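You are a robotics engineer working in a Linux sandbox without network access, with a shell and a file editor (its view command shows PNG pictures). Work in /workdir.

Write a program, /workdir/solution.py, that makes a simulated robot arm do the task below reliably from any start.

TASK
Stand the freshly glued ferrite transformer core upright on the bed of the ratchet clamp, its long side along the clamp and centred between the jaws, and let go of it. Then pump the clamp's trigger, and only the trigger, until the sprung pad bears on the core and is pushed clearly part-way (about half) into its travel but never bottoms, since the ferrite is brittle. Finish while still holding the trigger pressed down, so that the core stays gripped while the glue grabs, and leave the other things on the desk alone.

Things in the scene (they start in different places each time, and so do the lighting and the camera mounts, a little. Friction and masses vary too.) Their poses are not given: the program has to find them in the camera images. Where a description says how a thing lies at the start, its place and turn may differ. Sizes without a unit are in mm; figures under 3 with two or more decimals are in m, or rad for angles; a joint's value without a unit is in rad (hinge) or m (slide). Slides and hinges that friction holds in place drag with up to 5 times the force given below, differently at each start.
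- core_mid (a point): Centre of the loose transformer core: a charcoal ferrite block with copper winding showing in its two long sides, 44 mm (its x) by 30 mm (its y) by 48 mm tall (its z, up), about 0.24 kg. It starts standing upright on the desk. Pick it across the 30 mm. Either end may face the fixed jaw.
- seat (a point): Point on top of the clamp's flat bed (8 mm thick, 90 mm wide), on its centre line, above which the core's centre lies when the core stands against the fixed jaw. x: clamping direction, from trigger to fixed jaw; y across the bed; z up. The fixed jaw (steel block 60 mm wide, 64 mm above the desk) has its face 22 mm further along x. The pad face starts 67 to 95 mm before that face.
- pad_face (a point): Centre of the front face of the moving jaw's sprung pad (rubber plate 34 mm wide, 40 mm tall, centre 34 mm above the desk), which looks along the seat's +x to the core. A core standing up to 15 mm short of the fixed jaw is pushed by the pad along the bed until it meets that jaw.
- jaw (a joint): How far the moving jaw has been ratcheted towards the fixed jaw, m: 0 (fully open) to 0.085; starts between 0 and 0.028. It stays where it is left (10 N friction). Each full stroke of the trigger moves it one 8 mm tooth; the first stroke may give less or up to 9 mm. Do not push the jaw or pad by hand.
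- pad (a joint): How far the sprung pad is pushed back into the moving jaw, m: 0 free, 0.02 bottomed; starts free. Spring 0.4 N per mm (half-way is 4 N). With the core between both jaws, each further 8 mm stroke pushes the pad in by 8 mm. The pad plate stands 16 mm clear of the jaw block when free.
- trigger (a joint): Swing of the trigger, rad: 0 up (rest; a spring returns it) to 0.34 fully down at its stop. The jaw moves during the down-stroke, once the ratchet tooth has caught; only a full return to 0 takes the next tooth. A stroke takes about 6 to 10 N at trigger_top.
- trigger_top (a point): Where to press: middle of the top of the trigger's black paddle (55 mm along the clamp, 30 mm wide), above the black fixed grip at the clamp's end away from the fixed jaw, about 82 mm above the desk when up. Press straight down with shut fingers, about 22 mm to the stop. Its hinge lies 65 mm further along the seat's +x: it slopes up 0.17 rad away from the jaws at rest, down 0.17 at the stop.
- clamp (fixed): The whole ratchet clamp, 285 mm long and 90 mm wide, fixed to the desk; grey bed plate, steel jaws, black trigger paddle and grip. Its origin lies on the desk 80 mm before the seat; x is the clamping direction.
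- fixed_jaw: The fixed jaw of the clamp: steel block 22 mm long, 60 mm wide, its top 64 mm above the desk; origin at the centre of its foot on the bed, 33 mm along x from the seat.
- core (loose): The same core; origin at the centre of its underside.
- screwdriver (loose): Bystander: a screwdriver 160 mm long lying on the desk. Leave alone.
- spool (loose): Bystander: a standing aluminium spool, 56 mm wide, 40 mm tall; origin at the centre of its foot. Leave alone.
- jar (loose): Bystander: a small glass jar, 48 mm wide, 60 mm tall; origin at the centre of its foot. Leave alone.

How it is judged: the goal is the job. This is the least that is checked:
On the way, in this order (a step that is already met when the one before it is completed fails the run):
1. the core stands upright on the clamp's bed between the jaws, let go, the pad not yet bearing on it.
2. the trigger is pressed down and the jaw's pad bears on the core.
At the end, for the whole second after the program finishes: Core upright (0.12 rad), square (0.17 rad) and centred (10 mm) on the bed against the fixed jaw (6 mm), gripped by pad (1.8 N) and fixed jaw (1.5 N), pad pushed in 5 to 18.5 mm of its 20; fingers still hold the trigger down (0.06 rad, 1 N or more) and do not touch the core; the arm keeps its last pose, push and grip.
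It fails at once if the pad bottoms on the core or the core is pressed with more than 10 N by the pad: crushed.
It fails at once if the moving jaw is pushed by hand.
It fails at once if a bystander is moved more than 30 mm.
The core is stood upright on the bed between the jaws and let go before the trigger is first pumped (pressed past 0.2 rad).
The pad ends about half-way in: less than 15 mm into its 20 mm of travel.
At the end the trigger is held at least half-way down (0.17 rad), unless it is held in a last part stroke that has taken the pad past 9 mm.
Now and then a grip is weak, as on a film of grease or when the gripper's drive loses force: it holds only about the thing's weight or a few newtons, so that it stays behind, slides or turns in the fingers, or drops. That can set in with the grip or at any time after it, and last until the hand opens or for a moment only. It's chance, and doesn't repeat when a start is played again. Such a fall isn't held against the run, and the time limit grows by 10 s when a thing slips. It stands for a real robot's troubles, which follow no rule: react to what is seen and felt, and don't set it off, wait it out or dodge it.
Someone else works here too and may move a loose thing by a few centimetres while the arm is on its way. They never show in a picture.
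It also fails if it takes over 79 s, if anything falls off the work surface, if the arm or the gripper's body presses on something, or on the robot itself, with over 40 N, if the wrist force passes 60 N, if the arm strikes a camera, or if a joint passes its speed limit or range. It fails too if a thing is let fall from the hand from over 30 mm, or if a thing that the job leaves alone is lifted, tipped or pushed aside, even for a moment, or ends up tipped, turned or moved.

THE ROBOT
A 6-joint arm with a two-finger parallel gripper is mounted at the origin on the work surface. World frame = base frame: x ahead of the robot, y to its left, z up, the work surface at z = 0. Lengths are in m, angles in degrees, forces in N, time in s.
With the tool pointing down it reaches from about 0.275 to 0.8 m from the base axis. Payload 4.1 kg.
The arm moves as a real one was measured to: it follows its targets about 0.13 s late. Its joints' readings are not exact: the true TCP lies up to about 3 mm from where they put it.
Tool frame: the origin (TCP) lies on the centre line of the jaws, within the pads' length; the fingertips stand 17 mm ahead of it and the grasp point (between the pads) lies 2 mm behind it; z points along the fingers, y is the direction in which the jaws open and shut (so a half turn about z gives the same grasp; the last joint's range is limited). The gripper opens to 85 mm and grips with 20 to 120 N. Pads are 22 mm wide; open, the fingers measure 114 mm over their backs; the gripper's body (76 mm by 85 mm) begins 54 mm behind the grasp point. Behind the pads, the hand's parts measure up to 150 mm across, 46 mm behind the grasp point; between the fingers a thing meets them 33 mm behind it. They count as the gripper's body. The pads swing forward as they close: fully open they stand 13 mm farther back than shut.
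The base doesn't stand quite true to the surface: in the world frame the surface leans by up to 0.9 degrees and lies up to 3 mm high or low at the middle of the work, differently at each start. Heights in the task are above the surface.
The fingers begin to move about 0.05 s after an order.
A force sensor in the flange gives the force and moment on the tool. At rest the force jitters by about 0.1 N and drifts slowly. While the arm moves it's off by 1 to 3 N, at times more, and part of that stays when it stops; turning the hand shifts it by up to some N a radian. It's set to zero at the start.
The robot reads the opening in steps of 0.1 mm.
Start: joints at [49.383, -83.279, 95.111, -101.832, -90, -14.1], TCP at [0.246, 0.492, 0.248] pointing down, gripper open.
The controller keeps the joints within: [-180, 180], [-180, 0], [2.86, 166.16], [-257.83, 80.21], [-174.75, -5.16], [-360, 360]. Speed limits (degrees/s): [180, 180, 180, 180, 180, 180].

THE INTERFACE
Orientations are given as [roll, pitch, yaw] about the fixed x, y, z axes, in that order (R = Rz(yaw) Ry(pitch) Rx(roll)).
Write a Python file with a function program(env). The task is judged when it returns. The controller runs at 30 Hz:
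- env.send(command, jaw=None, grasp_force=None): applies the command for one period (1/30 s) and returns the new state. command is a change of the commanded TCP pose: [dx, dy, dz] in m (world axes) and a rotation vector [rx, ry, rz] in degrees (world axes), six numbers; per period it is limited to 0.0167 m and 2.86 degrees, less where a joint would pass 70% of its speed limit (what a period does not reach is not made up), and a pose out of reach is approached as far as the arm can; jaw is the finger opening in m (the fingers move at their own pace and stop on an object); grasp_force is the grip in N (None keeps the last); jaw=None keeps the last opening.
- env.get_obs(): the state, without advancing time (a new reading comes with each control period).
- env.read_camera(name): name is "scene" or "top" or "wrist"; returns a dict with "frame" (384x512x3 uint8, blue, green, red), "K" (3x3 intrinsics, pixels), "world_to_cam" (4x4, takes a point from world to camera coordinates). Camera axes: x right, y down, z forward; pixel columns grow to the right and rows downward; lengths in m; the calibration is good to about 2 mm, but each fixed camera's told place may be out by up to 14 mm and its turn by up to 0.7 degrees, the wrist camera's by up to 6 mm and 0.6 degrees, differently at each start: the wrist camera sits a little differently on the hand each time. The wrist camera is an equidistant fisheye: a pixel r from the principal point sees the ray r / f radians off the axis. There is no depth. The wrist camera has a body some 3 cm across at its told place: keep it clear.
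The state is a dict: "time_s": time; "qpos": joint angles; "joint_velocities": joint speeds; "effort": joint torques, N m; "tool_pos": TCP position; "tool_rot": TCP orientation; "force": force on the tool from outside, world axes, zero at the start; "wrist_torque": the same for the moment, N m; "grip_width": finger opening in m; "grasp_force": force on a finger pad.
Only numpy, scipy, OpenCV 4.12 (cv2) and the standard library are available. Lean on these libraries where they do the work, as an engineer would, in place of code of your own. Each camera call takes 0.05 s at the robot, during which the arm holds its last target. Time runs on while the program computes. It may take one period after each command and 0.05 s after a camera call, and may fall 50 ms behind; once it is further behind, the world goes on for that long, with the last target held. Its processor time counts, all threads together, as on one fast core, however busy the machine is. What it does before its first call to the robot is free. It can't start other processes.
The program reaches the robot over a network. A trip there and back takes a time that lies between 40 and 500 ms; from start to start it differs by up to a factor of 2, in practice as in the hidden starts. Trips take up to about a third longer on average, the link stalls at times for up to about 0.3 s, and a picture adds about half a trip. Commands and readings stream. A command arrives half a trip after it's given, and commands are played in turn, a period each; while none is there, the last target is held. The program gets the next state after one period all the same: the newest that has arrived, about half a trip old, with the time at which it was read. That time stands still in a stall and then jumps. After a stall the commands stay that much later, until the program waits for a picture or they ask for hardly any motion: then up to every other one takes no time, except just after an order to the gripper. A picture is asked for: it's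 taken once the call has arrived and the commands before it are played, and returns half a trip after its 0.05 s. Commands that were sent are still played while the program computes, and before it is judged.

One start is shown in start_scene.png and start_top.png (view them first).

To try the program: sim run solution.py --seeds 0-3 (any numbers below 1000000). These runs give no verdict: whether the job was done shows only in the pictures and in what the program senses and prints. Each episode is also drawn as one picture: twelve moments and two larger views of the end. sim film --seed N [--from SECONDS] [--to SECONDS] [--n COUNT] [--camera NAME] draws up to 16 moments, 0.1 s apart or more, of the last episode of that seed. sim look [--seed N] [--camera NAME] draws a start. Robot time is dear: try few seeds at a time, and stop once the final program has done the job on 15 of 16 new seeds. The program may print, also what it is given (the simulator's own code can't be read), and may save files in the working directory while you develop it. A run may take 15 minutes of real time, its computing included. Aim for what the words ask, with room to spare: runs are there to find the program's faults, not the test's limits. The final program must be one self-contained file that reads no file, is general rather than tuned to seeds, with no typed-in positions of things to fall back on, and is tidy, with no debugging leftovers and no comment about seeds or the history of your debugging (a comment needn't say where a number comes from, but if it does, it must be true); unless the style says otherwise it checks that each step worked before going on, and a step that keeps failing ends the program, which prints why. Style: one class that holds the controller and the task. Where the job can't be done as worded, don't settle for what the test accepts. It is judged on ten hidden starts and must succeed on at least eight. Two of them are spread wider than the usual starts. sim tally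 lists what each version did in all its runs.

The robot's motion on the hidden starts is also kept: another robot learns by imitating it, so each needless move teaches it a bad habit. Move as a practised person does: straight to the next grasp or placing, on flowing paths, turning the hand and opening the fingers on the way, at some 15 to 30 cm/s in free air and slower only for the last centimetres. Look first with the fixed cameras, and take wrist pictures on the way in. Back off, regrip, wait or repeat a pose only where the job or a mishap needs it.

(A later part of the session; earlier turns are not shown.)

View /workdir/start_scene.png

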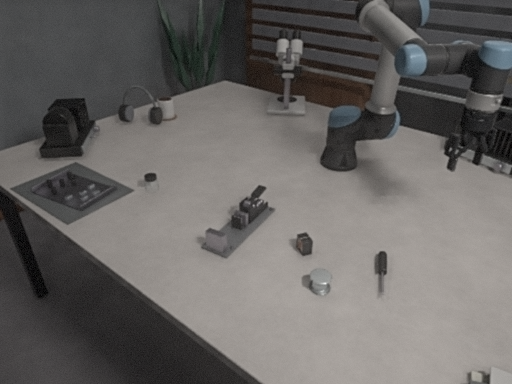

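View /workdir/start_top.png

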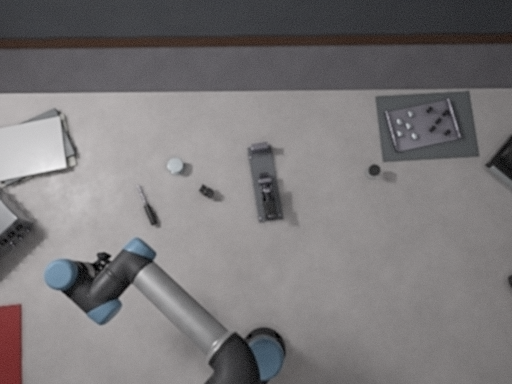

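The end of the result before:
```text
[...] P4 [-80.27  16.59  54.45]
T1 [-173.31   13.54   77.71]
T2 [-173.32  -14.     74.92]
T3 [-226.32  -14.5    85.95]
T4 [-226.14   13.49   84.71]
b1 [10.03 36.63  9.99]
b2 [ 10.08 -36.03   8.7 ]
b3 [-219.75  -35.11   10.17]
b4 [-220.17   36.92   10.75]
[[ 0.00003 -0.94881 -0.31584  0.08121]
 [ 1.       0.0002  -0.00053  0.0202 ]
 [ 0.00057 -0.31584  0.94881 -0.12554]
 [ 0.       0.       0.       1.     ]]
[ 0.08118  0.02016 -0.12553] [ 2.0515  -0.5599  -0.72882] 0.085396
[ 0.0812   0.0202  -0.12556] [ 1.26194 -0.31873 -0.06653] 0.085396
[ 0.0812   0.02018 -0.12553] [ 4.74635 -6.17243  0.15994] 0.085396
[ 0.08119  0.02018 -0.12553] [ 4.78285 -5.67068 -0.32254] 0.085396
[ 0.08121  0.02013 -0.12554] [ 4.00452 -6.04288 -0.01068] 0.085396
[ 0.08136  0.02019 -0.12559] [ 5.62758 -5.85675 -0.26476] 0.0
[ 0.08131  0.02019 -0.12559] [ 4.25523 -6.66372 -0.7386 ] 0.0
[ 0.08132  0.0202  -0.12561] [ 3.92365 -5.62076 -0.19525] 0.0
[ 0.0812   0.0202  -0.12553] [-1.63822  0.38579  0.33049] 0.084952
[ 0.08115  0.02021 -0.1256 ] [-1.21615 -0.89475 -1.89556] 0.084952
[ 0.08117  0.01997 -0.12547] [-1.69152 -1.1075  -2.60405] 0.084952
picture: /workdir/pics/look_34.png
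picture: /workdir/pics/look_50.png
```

```bash
cd /workdir; python3 -c "
import cv2,numpy as np
im=[cv2.imread(f'pics/look_{i}.png') for i in range(11,27)]
cv2.imwrite('a.png',np.vstack([np.hstack(im[i:i+4]) for i in range(0,16,4)]))
im=[cv2.imread(f'pics/look_{i}.png') for i in range(35,51)]
cv2.imwrite('b.png',np.vstack([np.hstack(im[i:i+4]) for i in range(0,16,4)]))
im=[cv2.resize((255*(cv2.imread(f'pics/look_{i}.png')[230:330,60:380]/255)**.6).astype('uint8'),None,fx=3,fy=3,interpolation=cv2.INTER_CUBIC) for i in range(11,21)]
cv2.imwrite('c.png',np.vstack([np.hstack(im[i:i+2]) for i in range(0,10,2)]))
"
```

View /workdir/a.png

View /workdir/b.png

View /workdir/c.png

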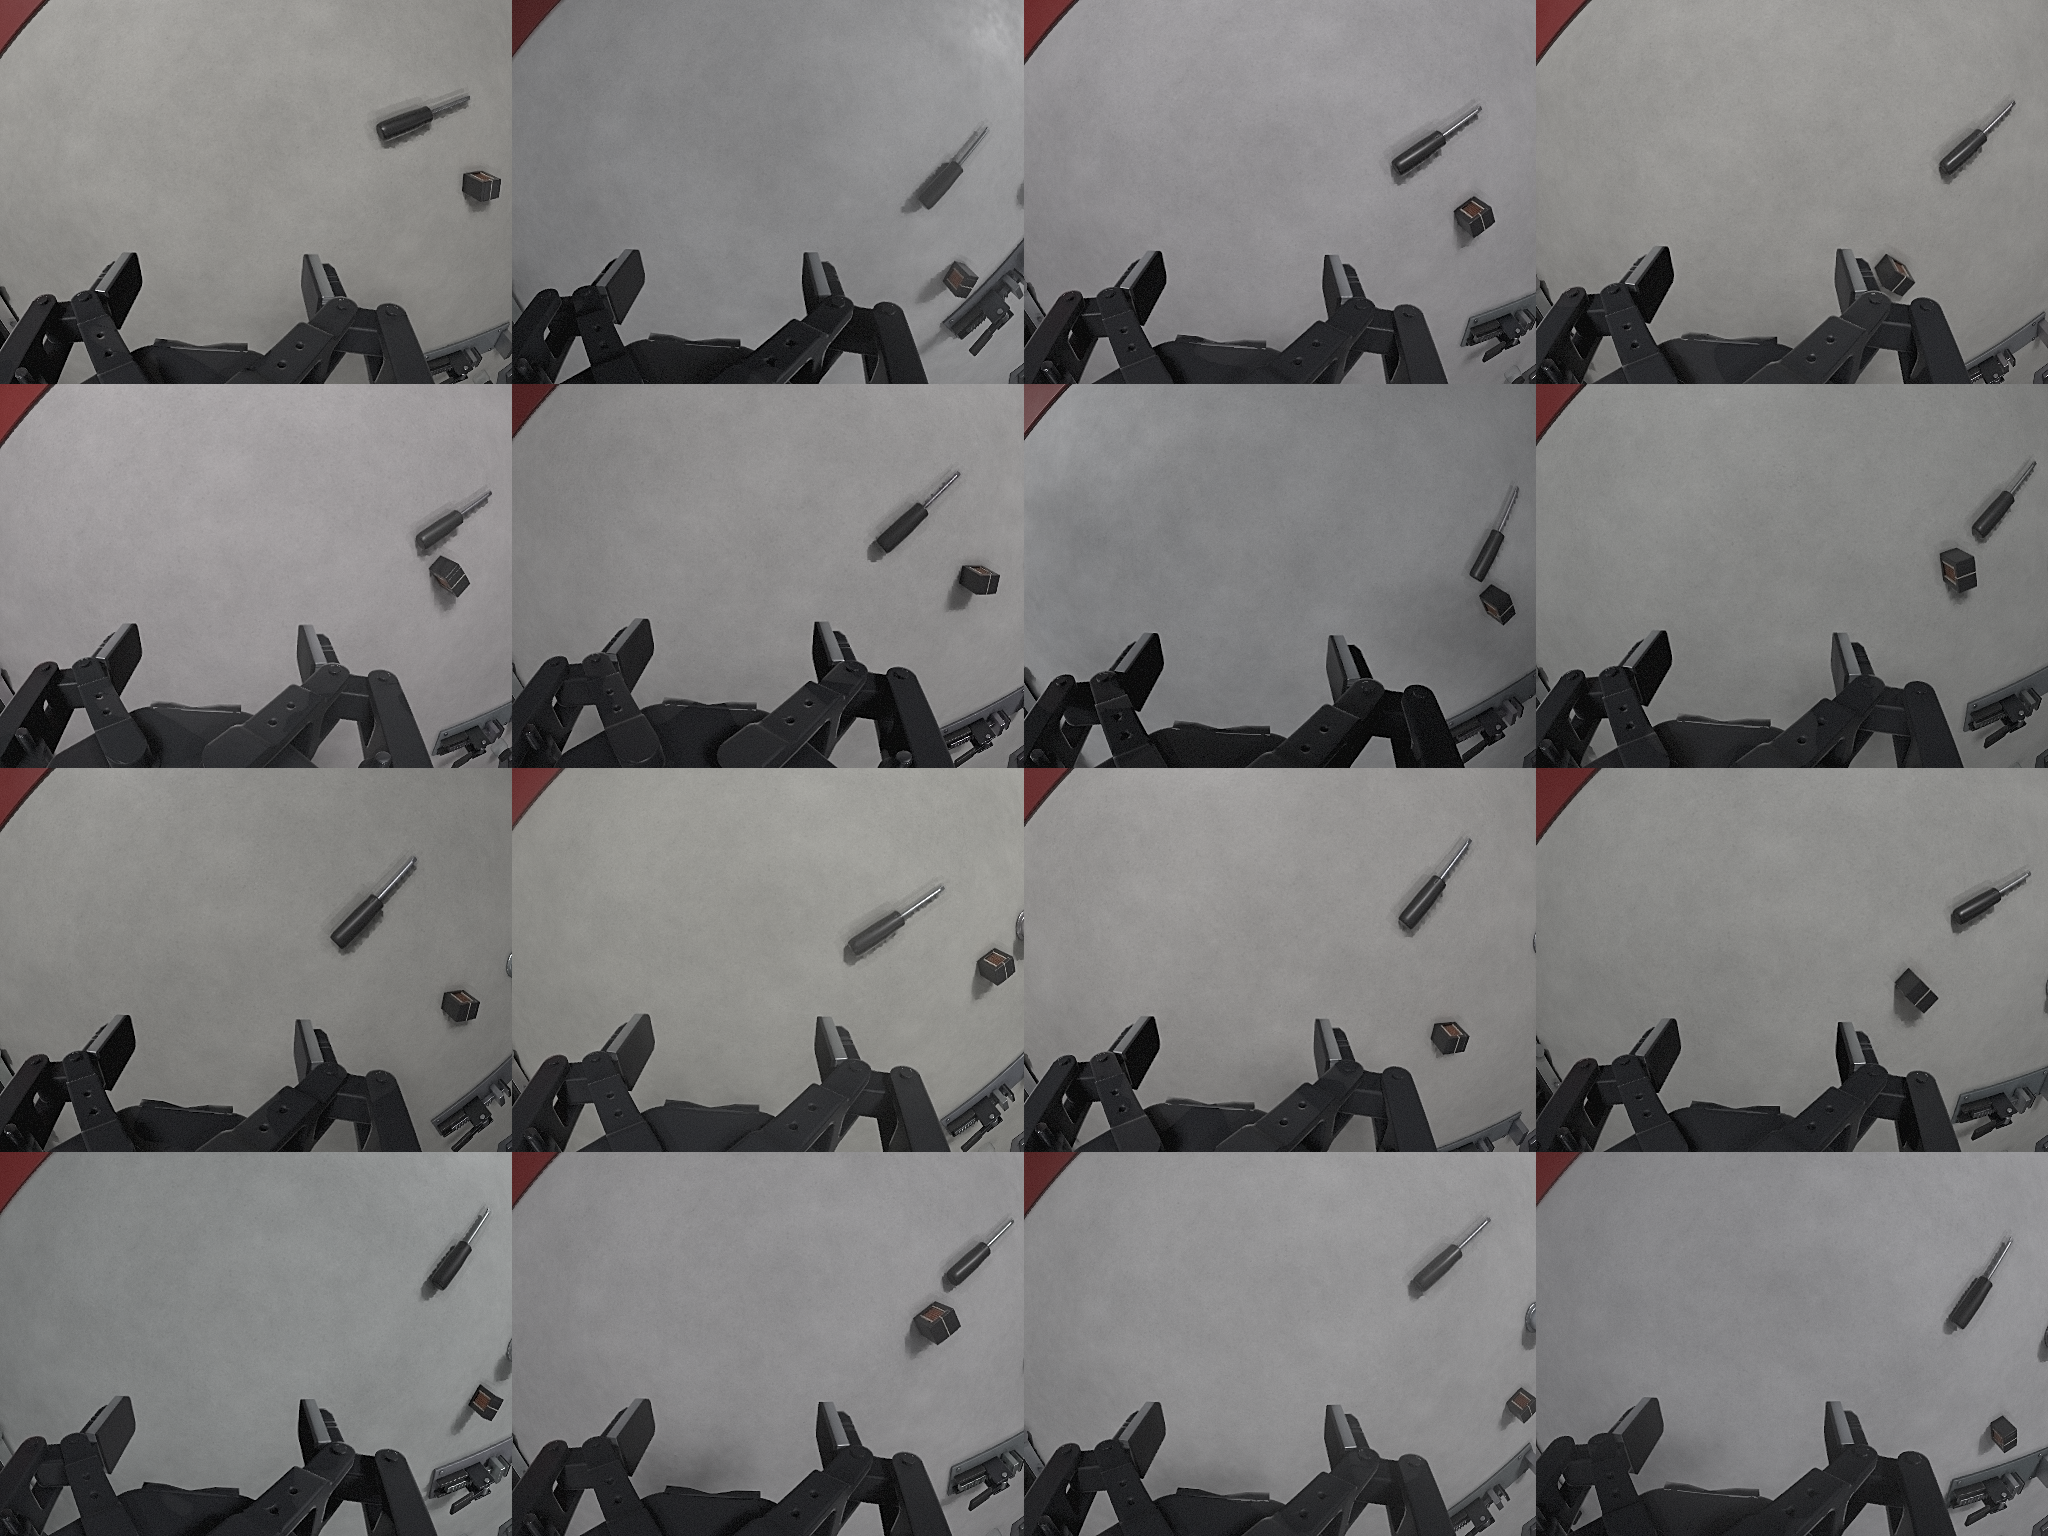

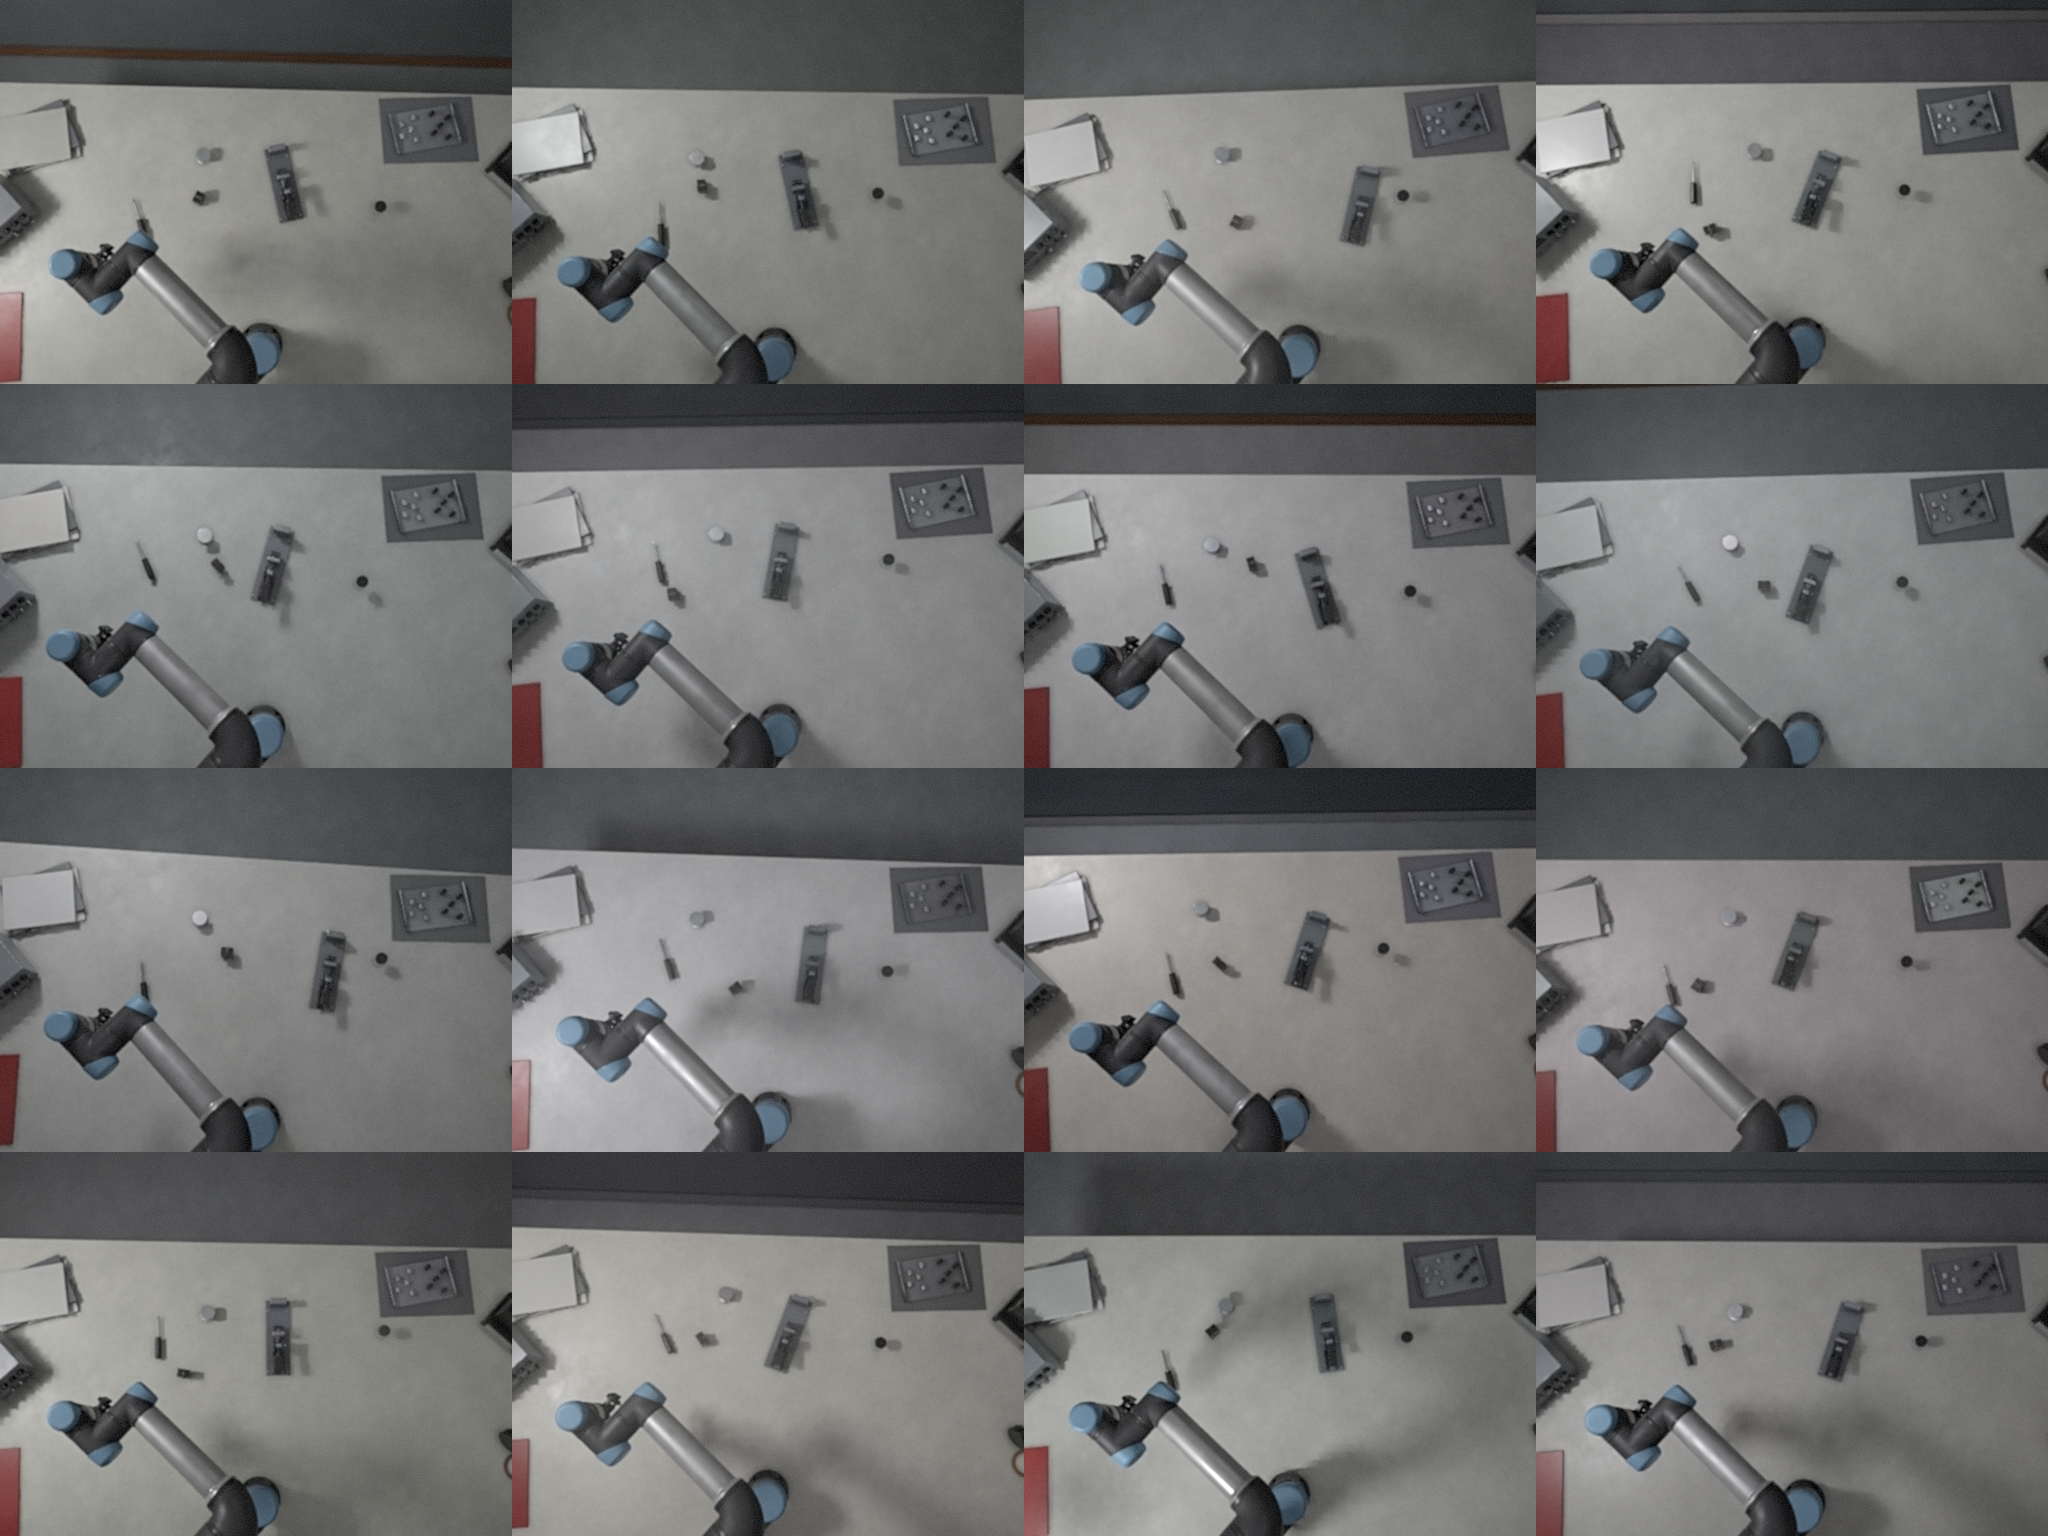

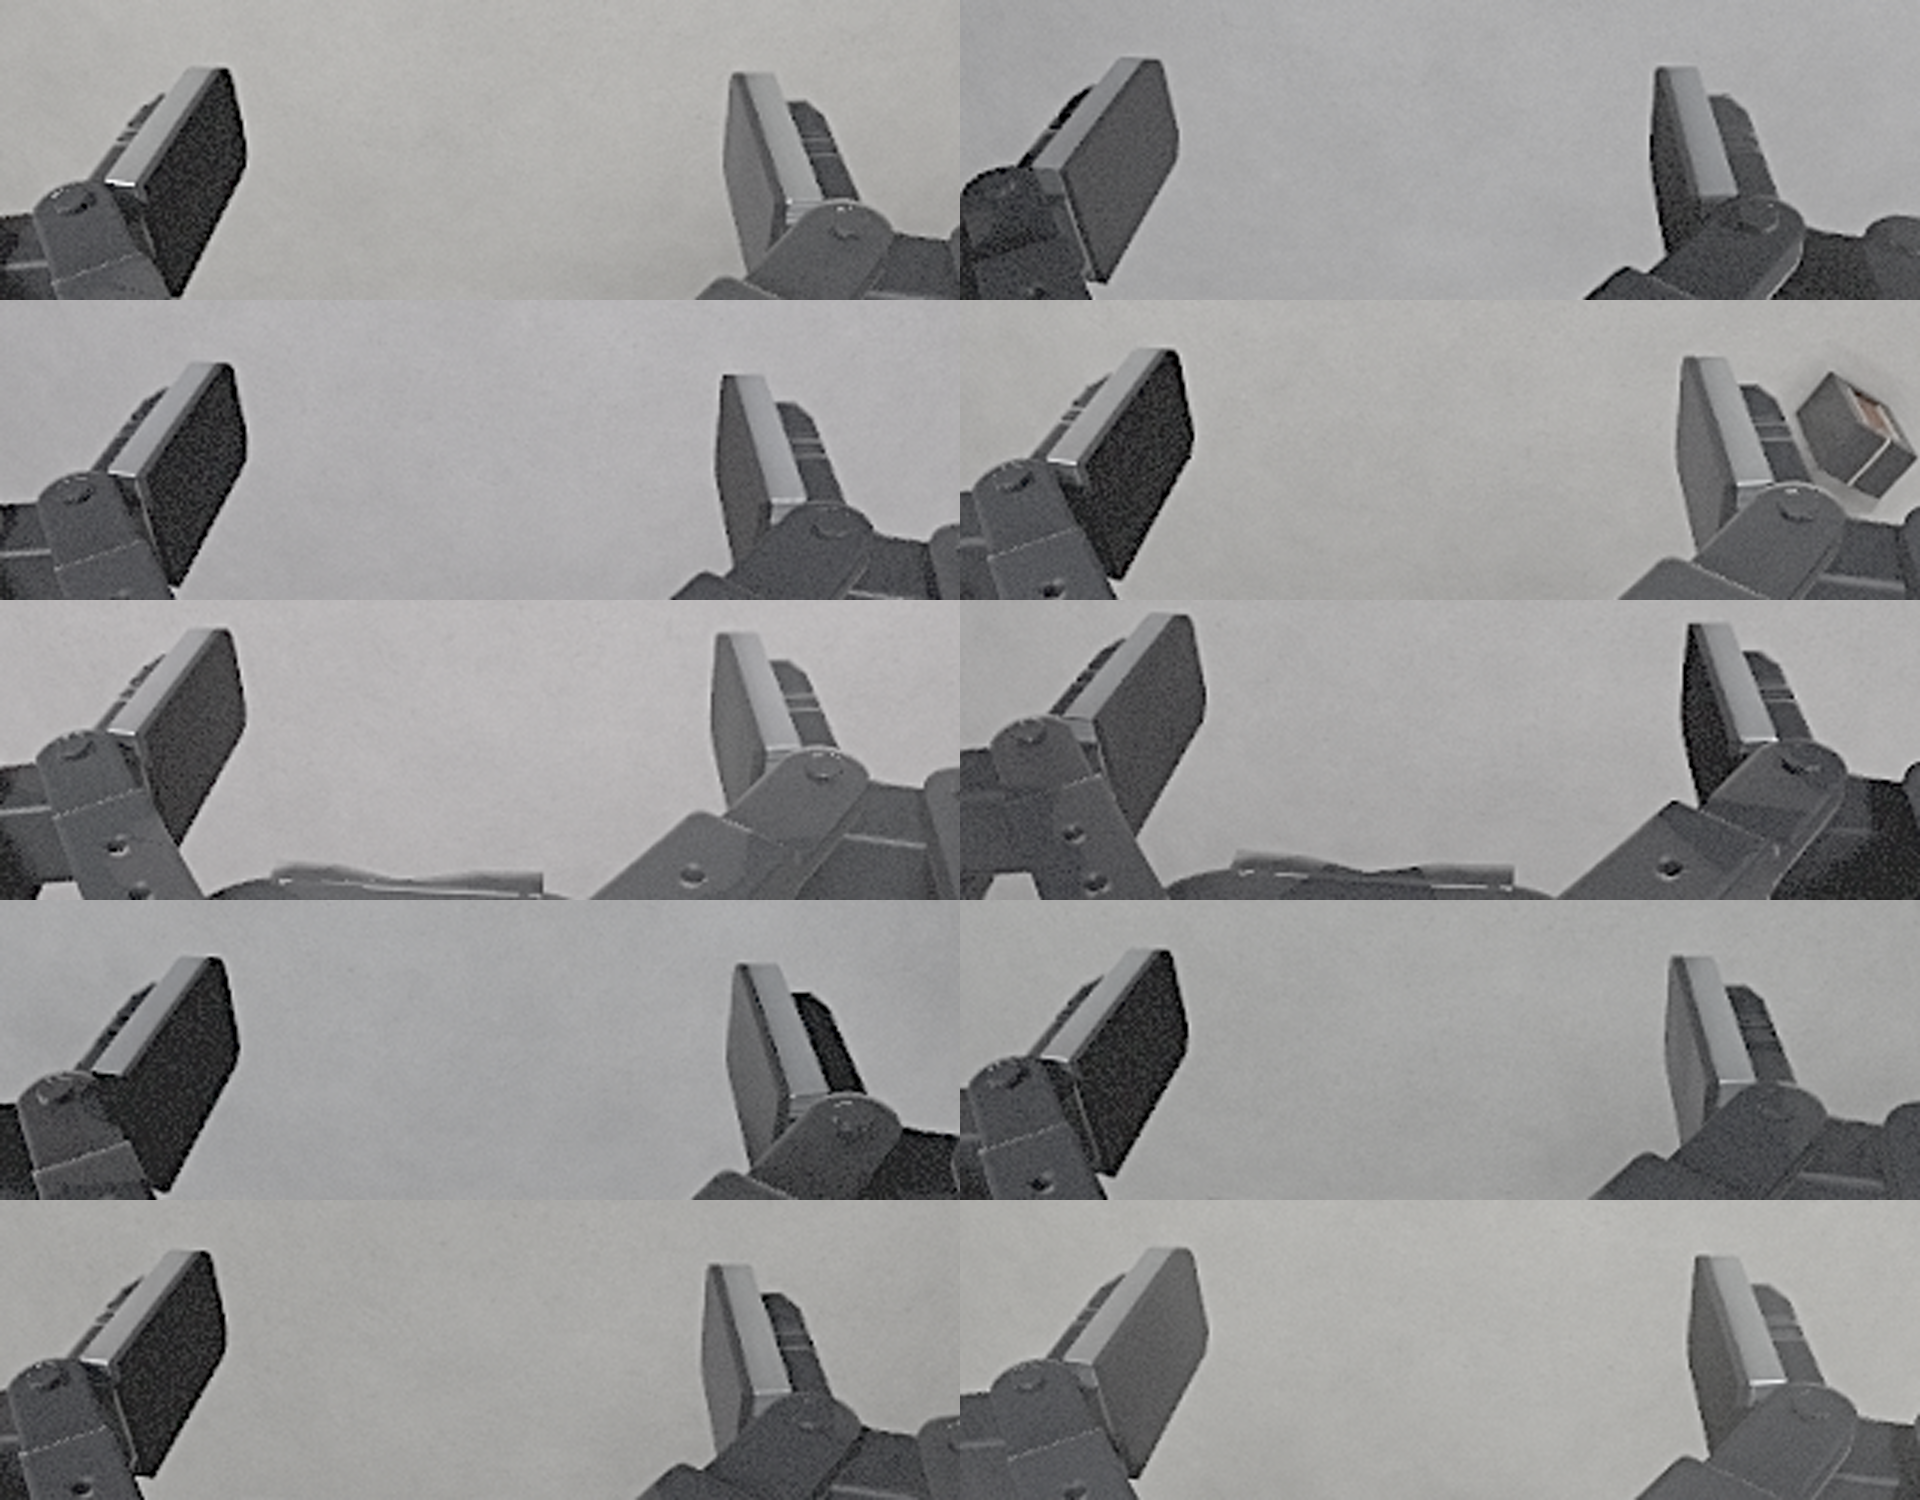

